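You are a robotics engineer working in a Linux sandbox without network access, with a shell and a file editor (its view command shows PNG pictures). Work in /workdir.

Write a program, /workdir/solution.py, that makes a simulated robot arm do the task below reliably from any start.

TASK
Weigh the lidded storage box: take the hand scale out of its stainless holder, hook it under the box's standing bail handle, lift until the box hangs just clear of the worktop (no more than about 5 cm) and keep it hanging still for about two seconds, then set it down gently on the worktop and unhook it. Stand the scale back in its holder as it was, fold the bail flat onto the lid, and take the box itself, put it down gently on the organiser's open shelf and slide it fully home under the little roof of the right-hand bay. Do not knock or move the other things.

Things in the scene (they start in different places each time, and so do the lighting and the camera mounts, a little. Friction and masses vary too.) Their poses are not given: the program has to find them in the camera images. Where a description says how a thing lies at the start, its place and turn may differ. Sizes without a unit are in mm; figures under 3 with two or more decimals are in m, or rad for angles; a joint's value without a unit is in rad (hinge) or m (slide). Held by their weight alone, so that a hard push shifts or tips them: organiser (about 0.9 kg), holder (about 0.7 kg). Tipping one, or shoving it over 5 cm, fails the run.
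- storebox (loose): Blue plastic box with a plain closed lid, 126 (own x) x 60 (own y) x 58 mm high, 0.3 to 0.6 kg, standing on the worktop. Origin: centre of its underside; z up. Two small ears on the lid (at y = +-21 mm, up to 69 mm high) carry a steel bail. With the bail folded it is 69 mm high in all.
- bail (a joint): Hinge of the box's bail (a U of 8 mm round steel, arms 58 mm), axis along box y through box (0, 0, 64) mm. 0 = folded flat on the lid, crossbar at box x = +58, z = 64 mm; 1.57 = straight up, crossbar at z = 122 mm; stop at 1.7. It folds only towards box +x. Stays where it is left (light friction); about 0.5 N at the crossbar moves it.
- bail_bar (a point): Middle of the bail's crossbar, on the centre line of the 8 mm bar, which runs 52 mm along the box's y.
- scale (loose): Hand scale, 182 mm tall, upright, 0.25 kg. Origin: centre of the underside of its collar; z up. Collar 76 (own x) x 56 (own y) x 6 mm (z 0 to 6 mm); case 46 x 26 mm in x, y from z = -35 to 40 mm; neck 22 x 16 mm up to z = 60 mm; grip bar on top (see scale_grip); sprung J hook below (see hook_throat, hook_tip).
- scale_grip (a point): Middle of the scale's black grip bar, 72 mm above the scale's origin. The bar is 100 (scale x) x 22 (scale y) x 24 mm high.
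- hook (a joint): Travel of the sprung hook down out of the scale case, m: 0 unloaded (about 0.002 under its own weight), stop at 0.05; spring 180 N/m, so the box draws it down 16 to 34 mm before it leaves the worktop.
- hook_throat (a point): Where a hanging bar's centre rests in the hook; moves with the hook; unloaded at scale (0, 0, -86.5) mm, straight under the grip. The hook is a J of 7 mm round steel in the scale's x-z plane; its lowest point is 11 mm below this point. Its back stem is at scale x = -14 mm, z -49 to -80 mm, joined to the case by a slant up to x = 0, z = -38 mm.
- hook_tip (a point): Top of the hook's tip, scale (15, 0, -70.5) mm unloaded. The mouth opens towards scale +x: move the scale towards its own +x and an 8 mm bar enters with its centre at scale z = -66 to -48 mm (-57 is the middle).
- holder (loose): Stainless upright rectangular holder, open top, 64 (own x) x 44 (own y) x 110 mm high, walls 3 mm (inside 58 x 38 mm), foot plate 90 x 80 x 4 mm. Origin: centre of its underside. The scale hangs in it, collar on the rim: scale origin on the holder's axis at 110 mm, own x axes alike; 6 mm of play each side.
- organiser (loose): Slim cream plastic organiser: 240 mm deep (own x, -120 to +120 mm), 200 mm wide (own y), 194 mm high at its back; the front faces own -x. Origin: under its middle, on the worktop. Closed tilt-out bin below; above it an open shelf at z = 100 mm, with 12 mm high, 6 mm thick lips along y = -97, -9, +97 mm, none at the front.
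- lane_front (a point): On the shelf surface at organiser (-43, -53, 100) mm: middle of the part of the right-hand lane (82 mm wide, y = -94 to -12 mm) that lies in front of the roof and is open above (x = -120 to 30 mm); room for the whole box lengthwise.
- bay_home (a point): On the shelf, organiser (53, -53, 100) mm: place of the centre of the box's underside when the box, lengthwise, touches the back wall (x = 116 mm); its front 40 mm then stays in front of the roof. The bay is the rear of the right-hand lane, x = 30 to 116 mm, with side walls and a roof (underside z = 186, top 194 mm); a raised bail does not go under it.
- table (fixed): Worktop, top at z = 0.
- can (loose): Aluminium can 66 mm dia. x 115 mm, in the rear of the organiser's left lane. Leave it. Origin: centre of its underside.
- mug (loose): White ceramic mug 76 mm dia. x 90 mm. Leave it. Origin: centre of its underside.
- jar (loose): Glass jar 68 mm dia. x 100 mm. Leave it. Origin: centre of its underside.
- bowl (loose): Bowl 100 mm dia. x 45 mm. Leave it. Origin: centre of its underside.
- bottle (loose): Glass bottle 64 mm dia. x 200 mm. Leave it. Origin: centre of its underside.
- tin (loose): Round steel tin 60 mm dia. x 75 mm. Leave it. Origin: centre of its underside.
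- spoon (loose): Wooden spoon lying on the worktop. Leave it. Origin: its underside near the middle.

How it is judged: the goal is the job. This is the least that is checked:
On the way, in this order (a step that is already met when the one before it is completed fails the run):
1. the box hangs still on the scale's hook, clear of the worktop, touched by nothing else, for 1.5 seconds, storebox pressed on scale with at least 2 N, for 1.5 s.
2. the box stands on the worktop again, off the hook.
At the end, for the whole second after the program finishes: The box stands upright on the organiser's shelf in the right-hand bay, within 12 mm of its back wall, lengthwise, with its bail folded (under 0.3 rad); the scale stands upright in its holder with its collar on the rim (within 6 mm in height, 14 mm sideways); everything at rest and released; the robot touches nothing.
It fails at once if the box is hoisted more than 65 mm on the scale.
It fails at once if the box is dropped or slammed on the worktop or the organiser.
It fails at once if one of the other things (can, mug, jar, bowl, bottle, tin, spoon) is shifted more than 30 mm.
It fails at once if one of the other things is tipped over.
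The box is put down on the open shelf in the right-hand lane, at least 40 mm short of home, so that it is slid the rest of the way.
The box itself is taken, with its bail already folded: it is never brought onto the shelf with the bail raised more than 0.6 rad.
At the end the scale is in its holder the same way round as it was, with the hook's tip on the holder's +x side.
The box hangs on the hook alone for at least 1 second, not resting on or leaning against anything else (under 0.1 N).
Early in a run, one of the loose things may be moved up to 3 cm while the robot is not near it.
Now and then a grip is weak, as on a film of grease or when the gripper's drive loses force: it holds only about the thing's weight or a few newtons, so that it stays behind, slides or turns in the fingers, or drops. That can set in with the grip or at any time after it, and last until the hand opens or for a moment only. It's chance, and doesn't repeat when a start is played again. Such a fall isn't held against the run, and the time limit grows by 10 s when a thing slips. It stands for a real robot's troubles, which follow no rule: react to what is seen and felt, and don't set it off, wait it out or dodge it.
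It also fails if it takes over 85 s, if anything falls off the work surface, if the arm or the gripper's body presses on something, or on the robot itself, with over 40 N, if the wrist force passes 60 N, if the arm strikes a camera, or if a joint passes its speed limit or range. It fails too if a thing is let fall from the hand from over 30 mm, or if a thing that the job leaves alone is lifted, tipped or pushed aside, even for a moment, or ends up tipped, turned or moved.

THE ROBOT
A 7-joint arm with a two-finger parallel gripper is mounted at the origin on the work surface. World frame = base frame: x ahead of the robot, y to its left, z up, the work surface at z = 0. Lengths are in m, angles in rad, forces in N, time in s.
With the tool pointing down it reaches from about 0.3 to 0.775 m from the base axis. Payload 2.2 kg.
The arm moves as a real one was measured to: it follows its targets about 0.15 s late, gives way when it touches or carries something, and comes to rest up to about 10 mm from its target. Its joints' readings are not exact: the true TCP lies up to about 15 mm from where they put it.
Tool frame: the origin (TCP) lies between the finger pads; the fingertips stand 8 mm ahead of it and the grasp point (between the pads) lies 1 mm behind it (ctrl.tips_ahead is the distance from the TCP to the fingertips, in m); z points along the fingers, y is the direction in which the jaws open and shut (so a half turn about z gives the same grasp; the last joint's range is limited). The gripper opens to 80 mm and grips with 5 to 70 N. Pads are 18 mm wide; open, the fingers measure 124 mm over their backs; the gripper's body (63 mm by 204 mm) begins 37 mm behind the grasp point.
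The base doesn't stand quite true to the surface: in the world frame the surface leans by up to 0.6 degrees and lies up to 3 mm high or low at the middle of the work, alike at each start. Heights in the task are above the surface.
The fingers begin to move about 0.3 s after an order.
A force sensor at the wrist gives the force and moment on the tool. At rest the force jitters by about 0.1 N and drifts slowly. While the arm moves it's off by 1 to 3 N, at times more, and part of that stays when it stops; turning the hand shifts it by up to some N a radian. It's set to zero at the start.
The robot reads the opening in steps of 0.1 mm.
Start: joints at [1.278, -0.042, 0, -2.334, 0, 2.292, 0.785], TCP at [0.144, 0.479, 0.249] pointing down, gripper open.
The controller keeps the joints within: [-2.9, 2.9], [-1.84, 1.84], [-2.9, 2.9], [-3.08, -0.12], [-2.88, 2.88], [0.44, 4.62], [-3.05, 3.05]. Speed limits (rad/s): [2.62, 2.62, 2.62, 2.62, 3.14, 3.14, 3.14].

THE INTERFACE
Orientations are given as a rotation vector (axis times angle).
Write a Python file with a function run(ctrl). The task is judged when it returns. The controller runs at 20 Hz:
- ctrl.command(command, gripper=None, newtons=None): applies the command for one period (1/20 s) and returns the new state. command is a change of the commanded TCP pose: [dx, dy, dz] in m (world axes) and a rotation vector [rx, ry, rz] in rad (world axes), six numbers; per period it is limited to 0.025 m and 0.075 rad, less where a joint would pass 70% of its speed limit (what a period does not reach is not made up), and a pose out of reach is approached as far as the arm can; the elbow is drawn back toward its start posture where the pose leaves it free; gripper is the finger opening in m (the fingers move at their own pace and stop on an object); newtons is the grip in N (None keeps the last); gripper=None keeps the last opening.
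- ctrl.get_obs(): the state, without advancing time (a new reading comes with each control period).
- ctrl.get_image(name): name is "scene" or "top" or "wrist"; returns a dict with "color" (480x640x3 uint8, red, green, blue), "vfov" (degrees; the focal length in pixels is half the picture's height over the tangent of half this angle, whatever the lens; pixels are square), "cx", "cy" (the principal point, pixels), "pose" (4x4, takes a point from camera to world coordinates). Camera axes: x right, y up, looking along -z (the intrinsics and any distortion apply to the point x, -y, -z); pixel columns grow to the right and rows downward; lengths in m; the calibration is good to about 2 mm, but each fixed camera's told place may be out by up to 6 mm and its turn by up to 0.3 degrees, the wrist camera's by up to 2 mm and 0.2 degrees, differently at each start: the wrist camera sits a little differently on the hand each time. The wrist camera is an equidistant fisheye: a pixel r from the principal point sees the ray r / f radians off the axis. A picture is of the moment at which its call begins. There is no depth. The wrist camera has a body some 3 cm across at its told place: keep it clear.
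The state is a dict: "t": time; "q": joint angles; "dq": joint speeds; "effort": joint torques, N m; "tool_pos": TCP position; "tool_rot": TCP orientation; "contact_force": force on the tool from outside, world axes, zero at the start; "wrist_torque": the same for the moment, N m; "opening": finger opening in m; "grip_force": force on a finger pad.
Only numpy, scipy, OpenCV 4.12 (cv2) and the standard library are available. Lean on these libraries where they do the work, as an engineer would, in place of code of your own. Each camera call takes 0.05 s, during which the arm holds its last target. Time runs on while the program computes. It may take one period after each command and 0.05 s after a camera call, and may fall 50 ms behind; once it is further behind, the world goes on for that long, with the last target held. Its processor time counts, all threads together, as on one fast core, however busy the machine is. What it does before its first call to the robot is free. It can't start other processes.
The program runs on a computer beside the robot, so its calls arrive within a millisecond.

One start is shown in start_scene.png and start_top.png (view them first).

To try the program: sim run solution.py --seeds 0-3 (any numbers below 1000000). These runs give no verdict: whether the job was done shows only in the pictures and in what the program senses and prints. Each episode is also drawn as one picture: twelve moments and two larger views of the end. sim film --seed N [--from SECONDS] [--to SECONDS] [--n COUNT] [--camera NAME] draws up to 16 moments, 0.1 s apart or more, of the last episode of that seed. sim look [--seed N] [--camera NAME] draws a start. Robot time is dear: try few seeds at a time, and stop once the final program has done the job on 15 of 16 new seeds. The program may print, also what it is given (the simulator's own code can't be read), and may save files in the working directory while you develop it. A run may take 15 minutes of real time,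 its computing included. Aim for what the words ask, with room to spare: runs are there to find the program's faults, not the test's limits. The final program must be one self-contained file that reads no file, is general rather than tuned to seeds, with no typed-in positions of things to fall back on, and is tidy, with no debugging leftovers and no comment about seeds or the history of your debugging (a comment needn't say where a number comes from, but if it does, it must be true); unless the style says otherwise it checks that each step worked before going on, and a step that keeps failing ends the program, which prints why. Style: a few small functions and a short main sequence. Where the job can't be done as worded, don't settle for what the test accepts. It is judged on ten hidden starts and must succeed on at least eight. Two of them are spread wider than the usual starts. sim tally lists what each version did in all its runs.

```bash
cd /workdir; ls -la; sim --help; nproc; python3 -V
```

View /workdir/start_scene.png

View /workdir/start_top.png

```text
total 808
drwxr-xr-x  3 agent agent   4096 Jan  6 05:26 .
drwxr-xr-x 23 root  root    4096 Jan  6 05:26 ..
drwxr-xr-x  2 agent agent   4096 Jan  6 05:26 pics
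-rw-r--r--  1 agent agent 426279 Jan  1  1970 start_scene.png
-rw-r--r--  1 agent agent 382534 Jan  1  1970 start_top.png
usage: sim [-h] {run,look,film,tally} ...

positional arguments:
  {run,look,film,tally}

options:
  -h, --help            show this help message and exit
4
Python 3.13.15
```

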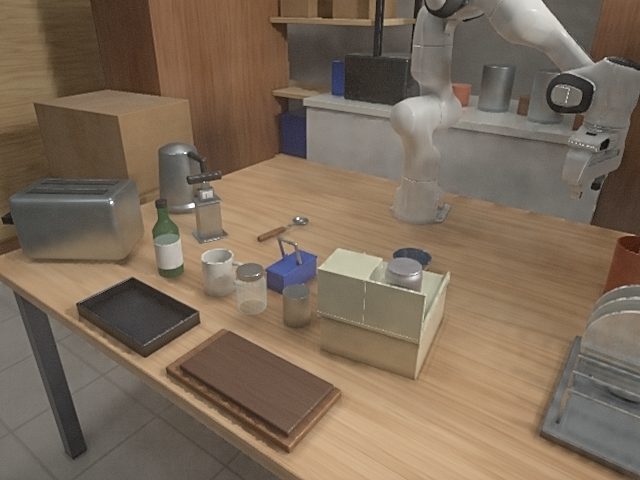

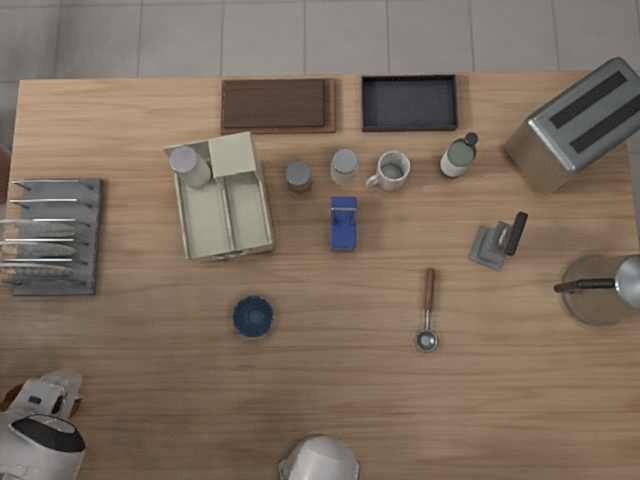

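```bash
cd /workdir; for c in run look film tally; do sim $c --help; done; for s in 0 1 2 3 4 5; do sim look --seed $s; done; ls pics
```

```text
usage: sim run [-h] [--seeds SEEDS] [--film] program

positional arguments:
  program

options:
  -h, --help     show this help message and exit
  --seeds SEEDS
  --film
usage: sim look [-h] [--seed SEED] [--camera CAMERA]

options:
  -h, --help       show this help message and exit
  --seed SEED
  --camera CAMERA
usage: sim film [-h] [--seed SEED] [--from START] [--to STOP] [--n N]
                [--camera CAMERA]

options:
  -h, --help       show this help message and exit
  --seed SEED
  --from START
  --to STOP
  --n N
  --camera CAMERA
usage: sim tally [-h] [program]

positional arguments:
  program

options:
  -h, --help  show this help message and exit
picture: /workdir/pics/look_1.png
picture: /workdir/pics/look_2.png
picture: /workdir/pics/look_3.png
picture: /workdir/pics/look_4.png
picture: /workdir/pics/look_5.png
picture: /workdir/pics/look_6.png
look_1.png
look_2.png
look_3.png
look_4.png
look_5.png
look_6.png
```

```bash
cd /workdir; for s in 0 1 2 3 4 5 6 7 8 9 10 11; do sim look --seed $s --camera top; done; python3 -c "
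import cv2,numpy as np
print(cv2.imread('pics/look_1.png').shape,cv2.imread('pics/look_7.png').shape)
im=[cv2.imread(f'pics/look_{i}.png') for i in range(7,19)]
cv2.imwrite('m.png',np.vstack([np.hstack(im[i:i+3]) for i in range(0,12,3)]))
"
```

View /workdir/m.png

View /workdir/pics/look_2.png

```text
picture: /workdir/pics/look_7.png
picture: /workdir/pics/look_8.png
picture: /workdir/pics/look_9.png
picture: /workdir/pics/look_10.png
picture: /workdir/pics/look_11.png
picture: /workdir/pics/look_12.png
picture: /workdir/pics/look_13.png
picture: /workdir/pics/look_14.png
picture: /workdir/pics/look_15.png
picture: /workdir/pics/look_16.png
picture: /workdir/pics/look_17.png
picture: /workdir/pics/look_18.png
(480, 640, 3) (480, 640, 3)
```

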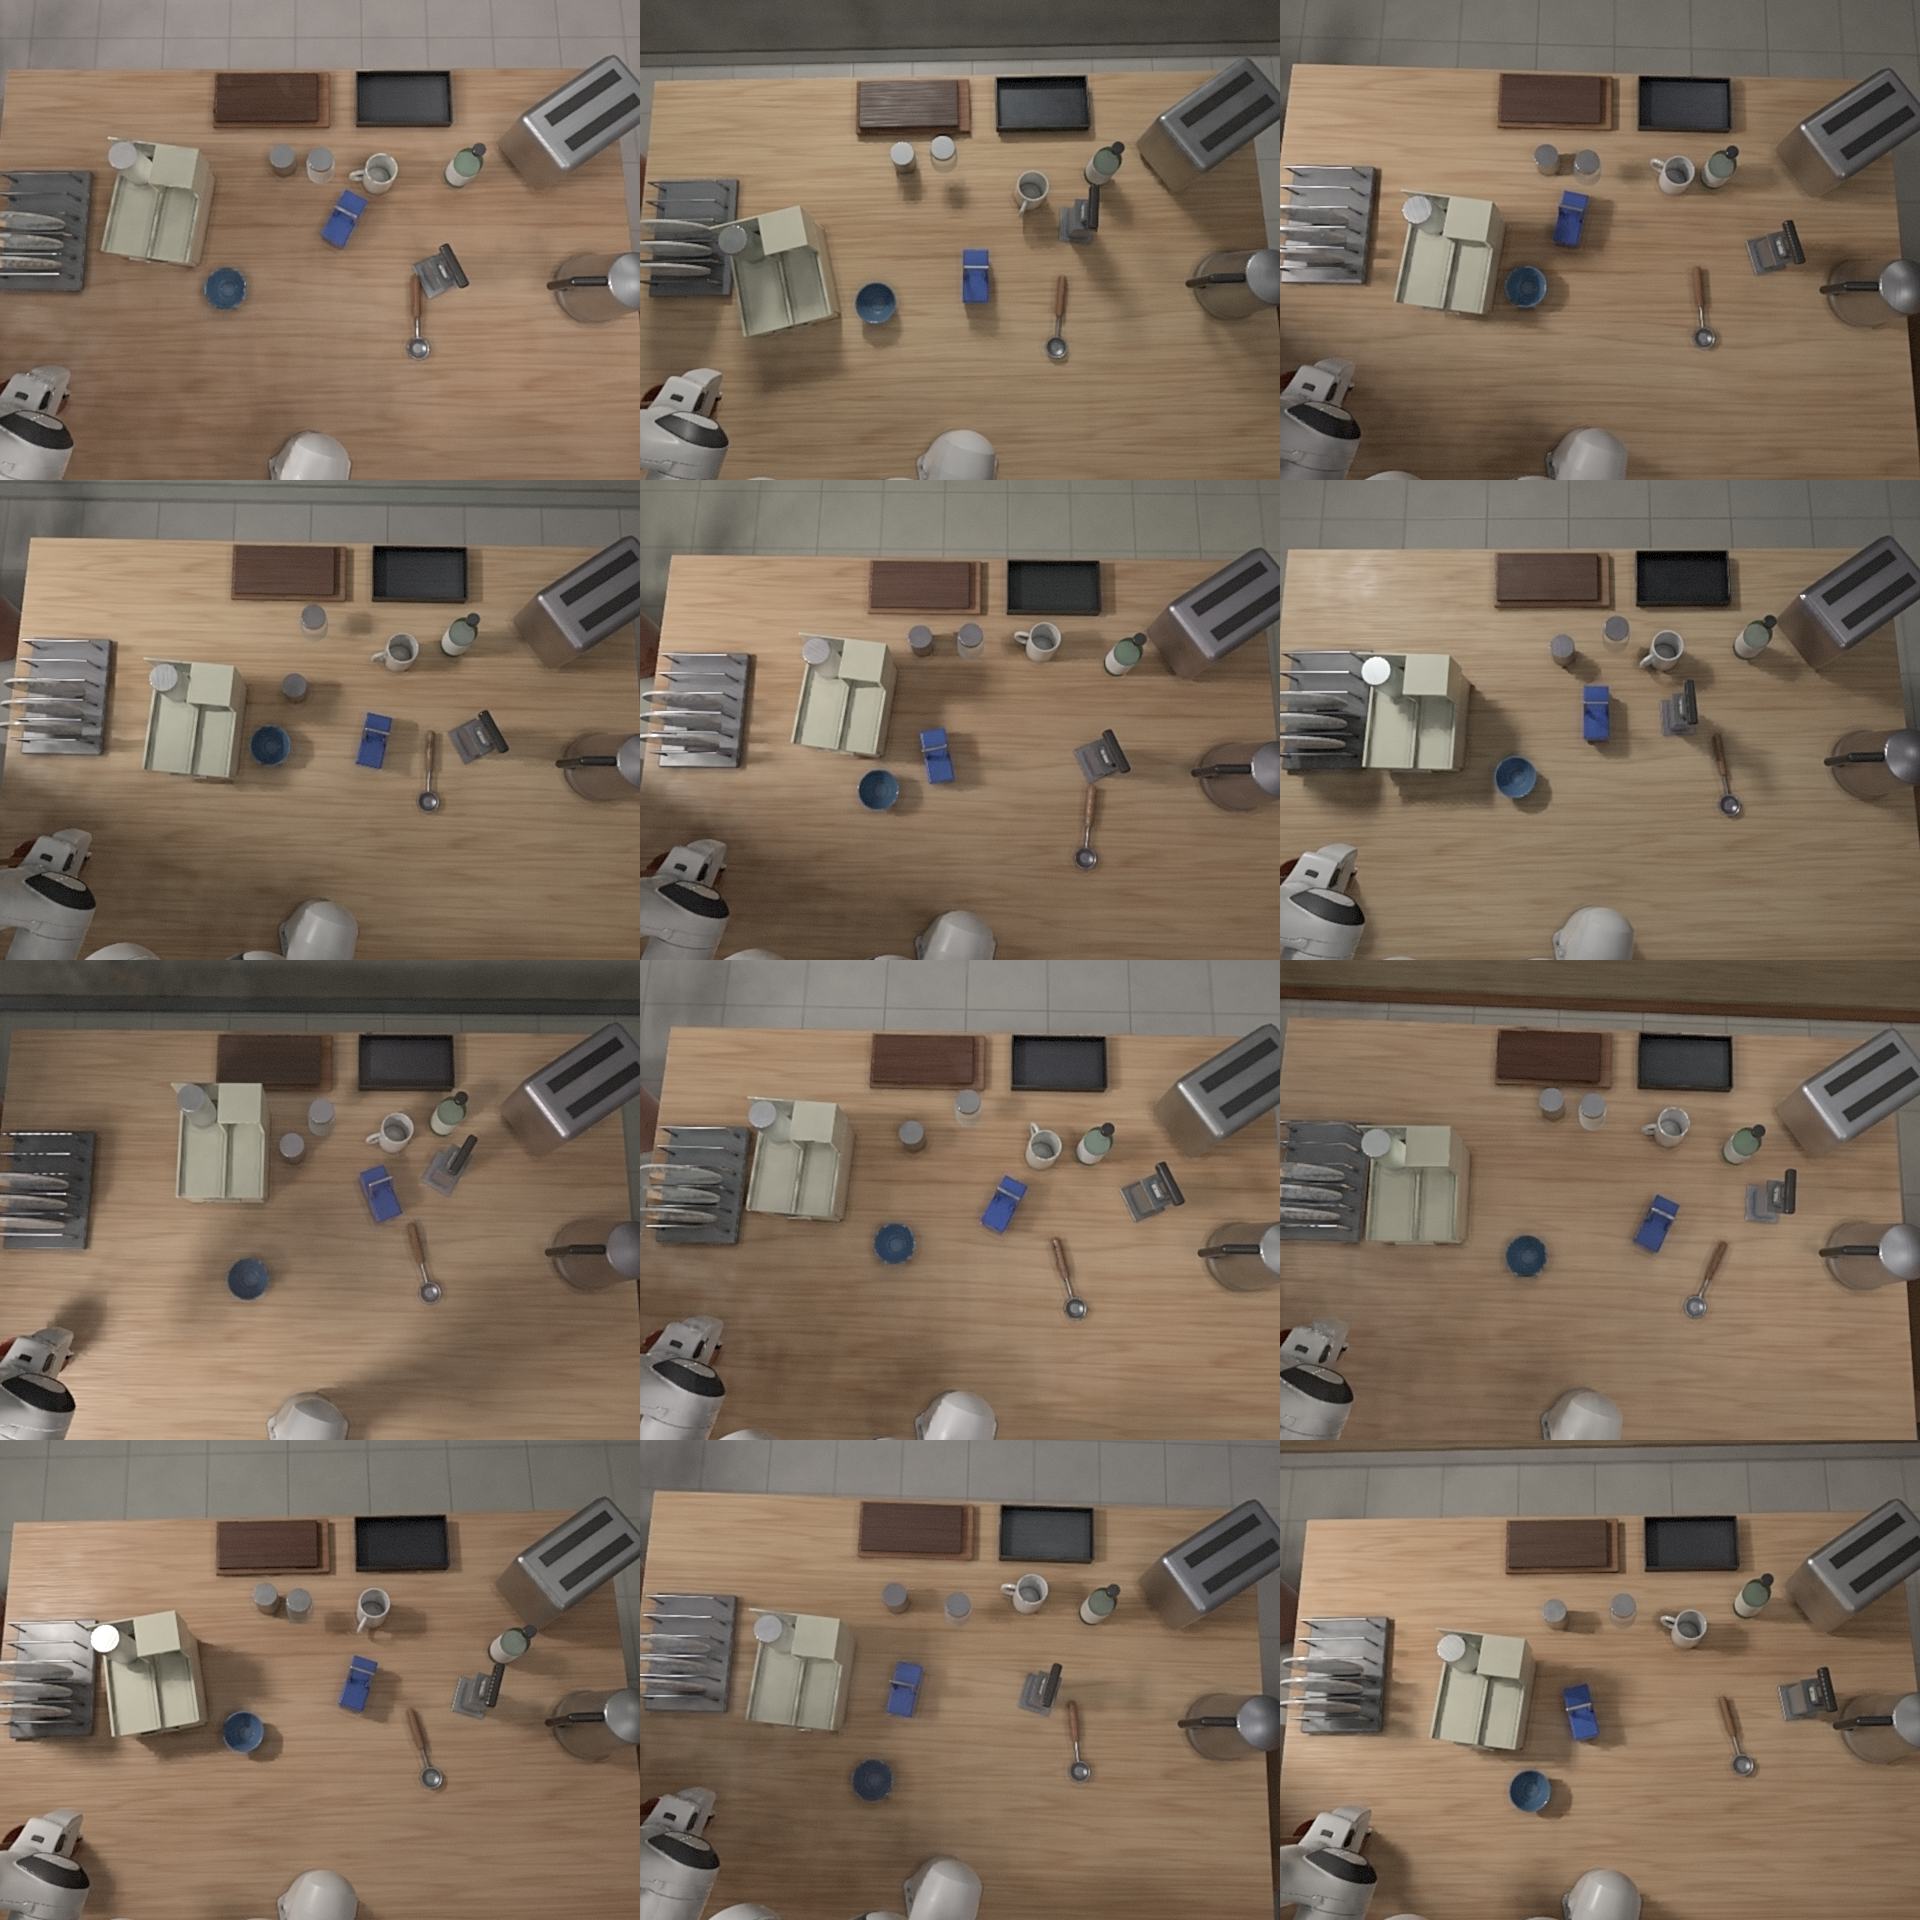

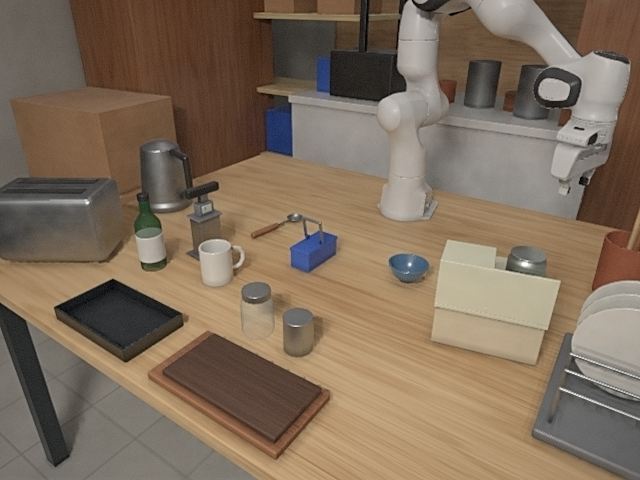

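```bash
cd /workdir; mkdir -p d; cat > p0.py <<'E'
import numpy as np, pickle, time, os
def run(ctrl):
    D={n:ctrl.get_image(n) for n in ("top","scene","wrist")}
    D['obs']=ctrl.get_obs()
    np.set_printoptions(precision=4,suppress=True)
    k=len([f for f in os.listdir('d') if f.startswith('s')])
    pickle.dump(D,open(f'd/s{k}.pkl','wb'))
    if k==0:
        print(D['obs'], ctrl.tips_ahead, [a for a in dir(ctrl) if a[0]!='_'])
        for n in ("top","scene","wrist"): print(n,{a:b for a,b in D[n].items() if a!='color'})
E
time sim run p0.py --seeds 0; ls d
```

```text
seed 0: ran (1.45 s)
  peaks (forces smoothed over 0.04 s; joint_speed as a share of its limit): {'wrist_N': 0.03, 'joint_speed': 0.0}
  printed:
    {'t': 0.15, 'q': array([ 1.2779, -0.0424,  0.0001, -2.3364,  0.    ,  2.2924,  0.7854]), 'dq': array([ 0.0004,  0.0007, -0.0006,  0.    ,  0.0011,  0.0003,  0.0001]), 'effort': array([ -0.0822, -27.1385,  -0.1233,  21.0323,   0.4565,   2.3755,
             0.0286]), 'tool_pos': array([0.1441, 0.4779, 0.2486]), 'tool_rot': array([ 2.5209,  1.873 , -0.0021]), 'contact_force': array([-0.0019,  0.0641, -0.0356]), 'wrist_torque': array([ 0.0015, -0.0068, -0.0022]), 'grip_force': 0.0, 'opening': 0.08054599999999999} 0.008 ['MotionError', 'command', 'get_image', 'get_obs', 'tips_ahead']
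    top {'vfov': 50.32047607387777, 'cx': 324.14600736616876, 'cy': 240.9075224810738, 'pose': array([[-0.0073,  0.9848, -0.1738,  0.304 ],
           [-1.    , -0.0079, -0.0025, -0.0378],
           [-0.0038,  0.1738,  0.9848,  1.2538],
           [ 0.    ,  0.    ,  0.    ,  1.    ]])}
    scene {'vfov': 53.87870187763903, 'cx': 315.177752648447, 'cy': 232.13467506965583, 'pose': array([[-0.5903, -0.364 ,  0.7204,  1.3282],
           [ 0.8071, -0.2817,  0.519 ,  0.5863],
           [ 0.014 ,  0.8878,  0.4601,  0.658 ],
           [ 0.    ,  0.    ,  0.    ,  1.    ]])}
    wrist {'vfov': 65.70646984690485, 'cx': 316.0914591200451, 'cy': 241.76699227083878, 'pose': array([[ 0.9574,  0.2745,  0.0895,  0.1622],
           [-0.2887,  0.9103,  0.2966,  0.5417],
           [-0.    , -0.3098,  0.9508,  0.3321],
           [ 0.    ,  0.    ,  0.    ,  1.    ]])}
1 run
s0.pkl

real	0m4.382s
user	0m0.040s
sys	0m0.025s
```

```bash
cd /workdir; time sim run p0.py --seeds 1-23 | tail -3; ls d; python3 -c "
import cv2,numpy as np,pickle
D=[pickle.load(open(f'd/s{i}.pkl','rb')) for i in range(24) if __import__('os').path.exists(f'd/s{i}.pkl')]
print(len(D))
im=[d['top']['color'][:,:,::-1] for d in D[-12:]]
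cv2.imwrite('m.png',np.vstack([np.hstack(im[i:i+3]) for i in range(0,12,3)]))
cv2.imwrite('w.png',D[0]['wrist']['color'][:,:,::-1])
for d in D: print([round(d[n]['vfov'],2) for n in ('top','scene','wrist')], d['top']['pose'][:3,3].round(3), d['wrist']['pose'][:3,3].round(4), d['obs']['tool_pos'].round(4))
"
```

View /workdir/m.png

View /workdir/w.png

```text
seed 23: ran (1.45 s)
  peaks (forces smoothed over 0.04 s; joint_speed as a share of its limit): {'wrist_N': 0.03, 'joint_speed': 0.0}
23 run
s0.pkl
s1.pkl
s10.pkl
s11.pkl
s12.pkl
s13.pkl
s14.pkl
s15.pkl
s16.pkl
s17.pkl
s18.pkl
s19.pkl
s2.pkl
s20.pkl
s21.pkl
s22.pkl
s23.pkl
s3.pkl
s4.pkl
s5.pkl
s6.pkl
s7.pkl
s8.pkl
s9.pkl
24
[50.32, 53.88, 65.71] [ 0.304 -0.038  1.254] [0.1622 0.5417 0.3321] [0.1441 0.4779 0.2486]
[50.32, 53.88, 65.71] [ 0.311 -0.027  1.281] [0.1622 0.5417 0.3321] [0.1441 0.4779 0.2486]
[50.32, 53.88, 65.71] [ 0.287 -0.027  1.275] [0.1622 0.5417 0.3321] [0.1441 0.4779 0.2486]
[50.32, 53.88, 65.71] [ 0.298 -0.01   1.28 ] [0.1622 0.5417 0.3321] [0.1441 0.4779 0.2486]
[50.32, 53.88, 65.71] [ 0.288 -0.04   1.278] [0.1622 0.5417 0.3321] [0.1441 0.4779 0.2486]
[50.32, 53.88, 65.71] [ 0.283 -0.037  1.259] [0.1622 0.5417 0.3321] [0.1441 0.4779 0.2486]
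[50.32, 53.88, 65.71] [ 0.324 -0.041  1.268] [0.1622 0.5417 0.3321] [0.1441 0.4779 0.2486]
[50.32, 53.88, 65.71] [ 0.297 -0.015  1.266] [0.1622 0.5417 0.3321] [0.1441 0.4779 0.2486]
[50.32, 53.88, 65.71] [ 0.319 -0.019  1.271] [0.1622 0.5417 0.3321] [0.1441 0.4779 0.2486]
[50.32, 53.88, 65.71] [ 0.323 -0.037  1.285] [0.1622 0.5417 0.3321] [0.1441 0.4779 0.2486]
[50.32, 53.88, 65.71] [ 0.297 -0.028  1.28 ] [0.1622 0.5417 0.3321] [0.1441 0.4779 0.2486]
[50.32, 53.88, 65.71] [ 0.294 -0.036  1.285] [0.1622 0.5417 0.3321] [0.1441 0.4779 0.2486]
[50.32, 53.88, 65.71] [ 0.306 -0.021  1.268] [0.1622 0.5417 0.3321] [0.1441 0.4779 0.2486]
[50.32, 53.88, 65.71] [ 0.321 -0.03   1.282] [0.1622 0.5417 0.3321] [0.1441 0.4779 0.2486]
[50.32, 53.88, 65.71] [ 0.294 -0.023  1.28 ] [0.1622 0.5417 0.3321] [0.1441 0.4779 0.2486]
[50.32, 53.88, 65.71] [ 0.318 -0.028  1.272] [0.1622 0.5417 0.3321] [0.1441 0.4779 0.2486]
[50.32, 53.88, 65.71] [ 0.297 -0.05   1.277] [0.1622 0.5417 0.3321] [0.1441 0.4779 0.2486]
[50.32, 53.88, 65.71] [ 0.307 -0.045  1.278] [0.1622 0.5417 0.3321] [0.1441 0.4779 0.2486]
[50.32, 53.88, 65.71] [ 0.325 -0.016  1.265] [0.1622 0.5417 0.3321] [0.1441 0.4779 0.2486]
[50.32, 53.88, 65.71] [ 0.32  -0.035  1.274] [0.1622 0.5417 0.3321] [0.1441 0.4779 0.2486]
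[50.32, 53.88, 65.71] [ 0.319 -0.011  1.281] [0.1622 0.5417 0.3321] [0.1441 0.4779 0.2486]
[50.32, 53.88, 65.71] [ 0.318 -0.011  1.265] [0.1622 0.5417 0.3321] [0.1441 0.4779 0.2486]
[50.32, 53.88, 65.71] [ 0.291 -0.039  1.252] [0.1622 0.5417 0.3321] [0.1441 0.4779 0.2486]
[50.32, 53.88, 65.71] [ 0.309 -0.024  1.288] [0.1622 0.5417 0.3321] [0.1441 0.4779 0.2486]

real	0m32.188s
user	0m0.027s
sys	0m0.019s
```

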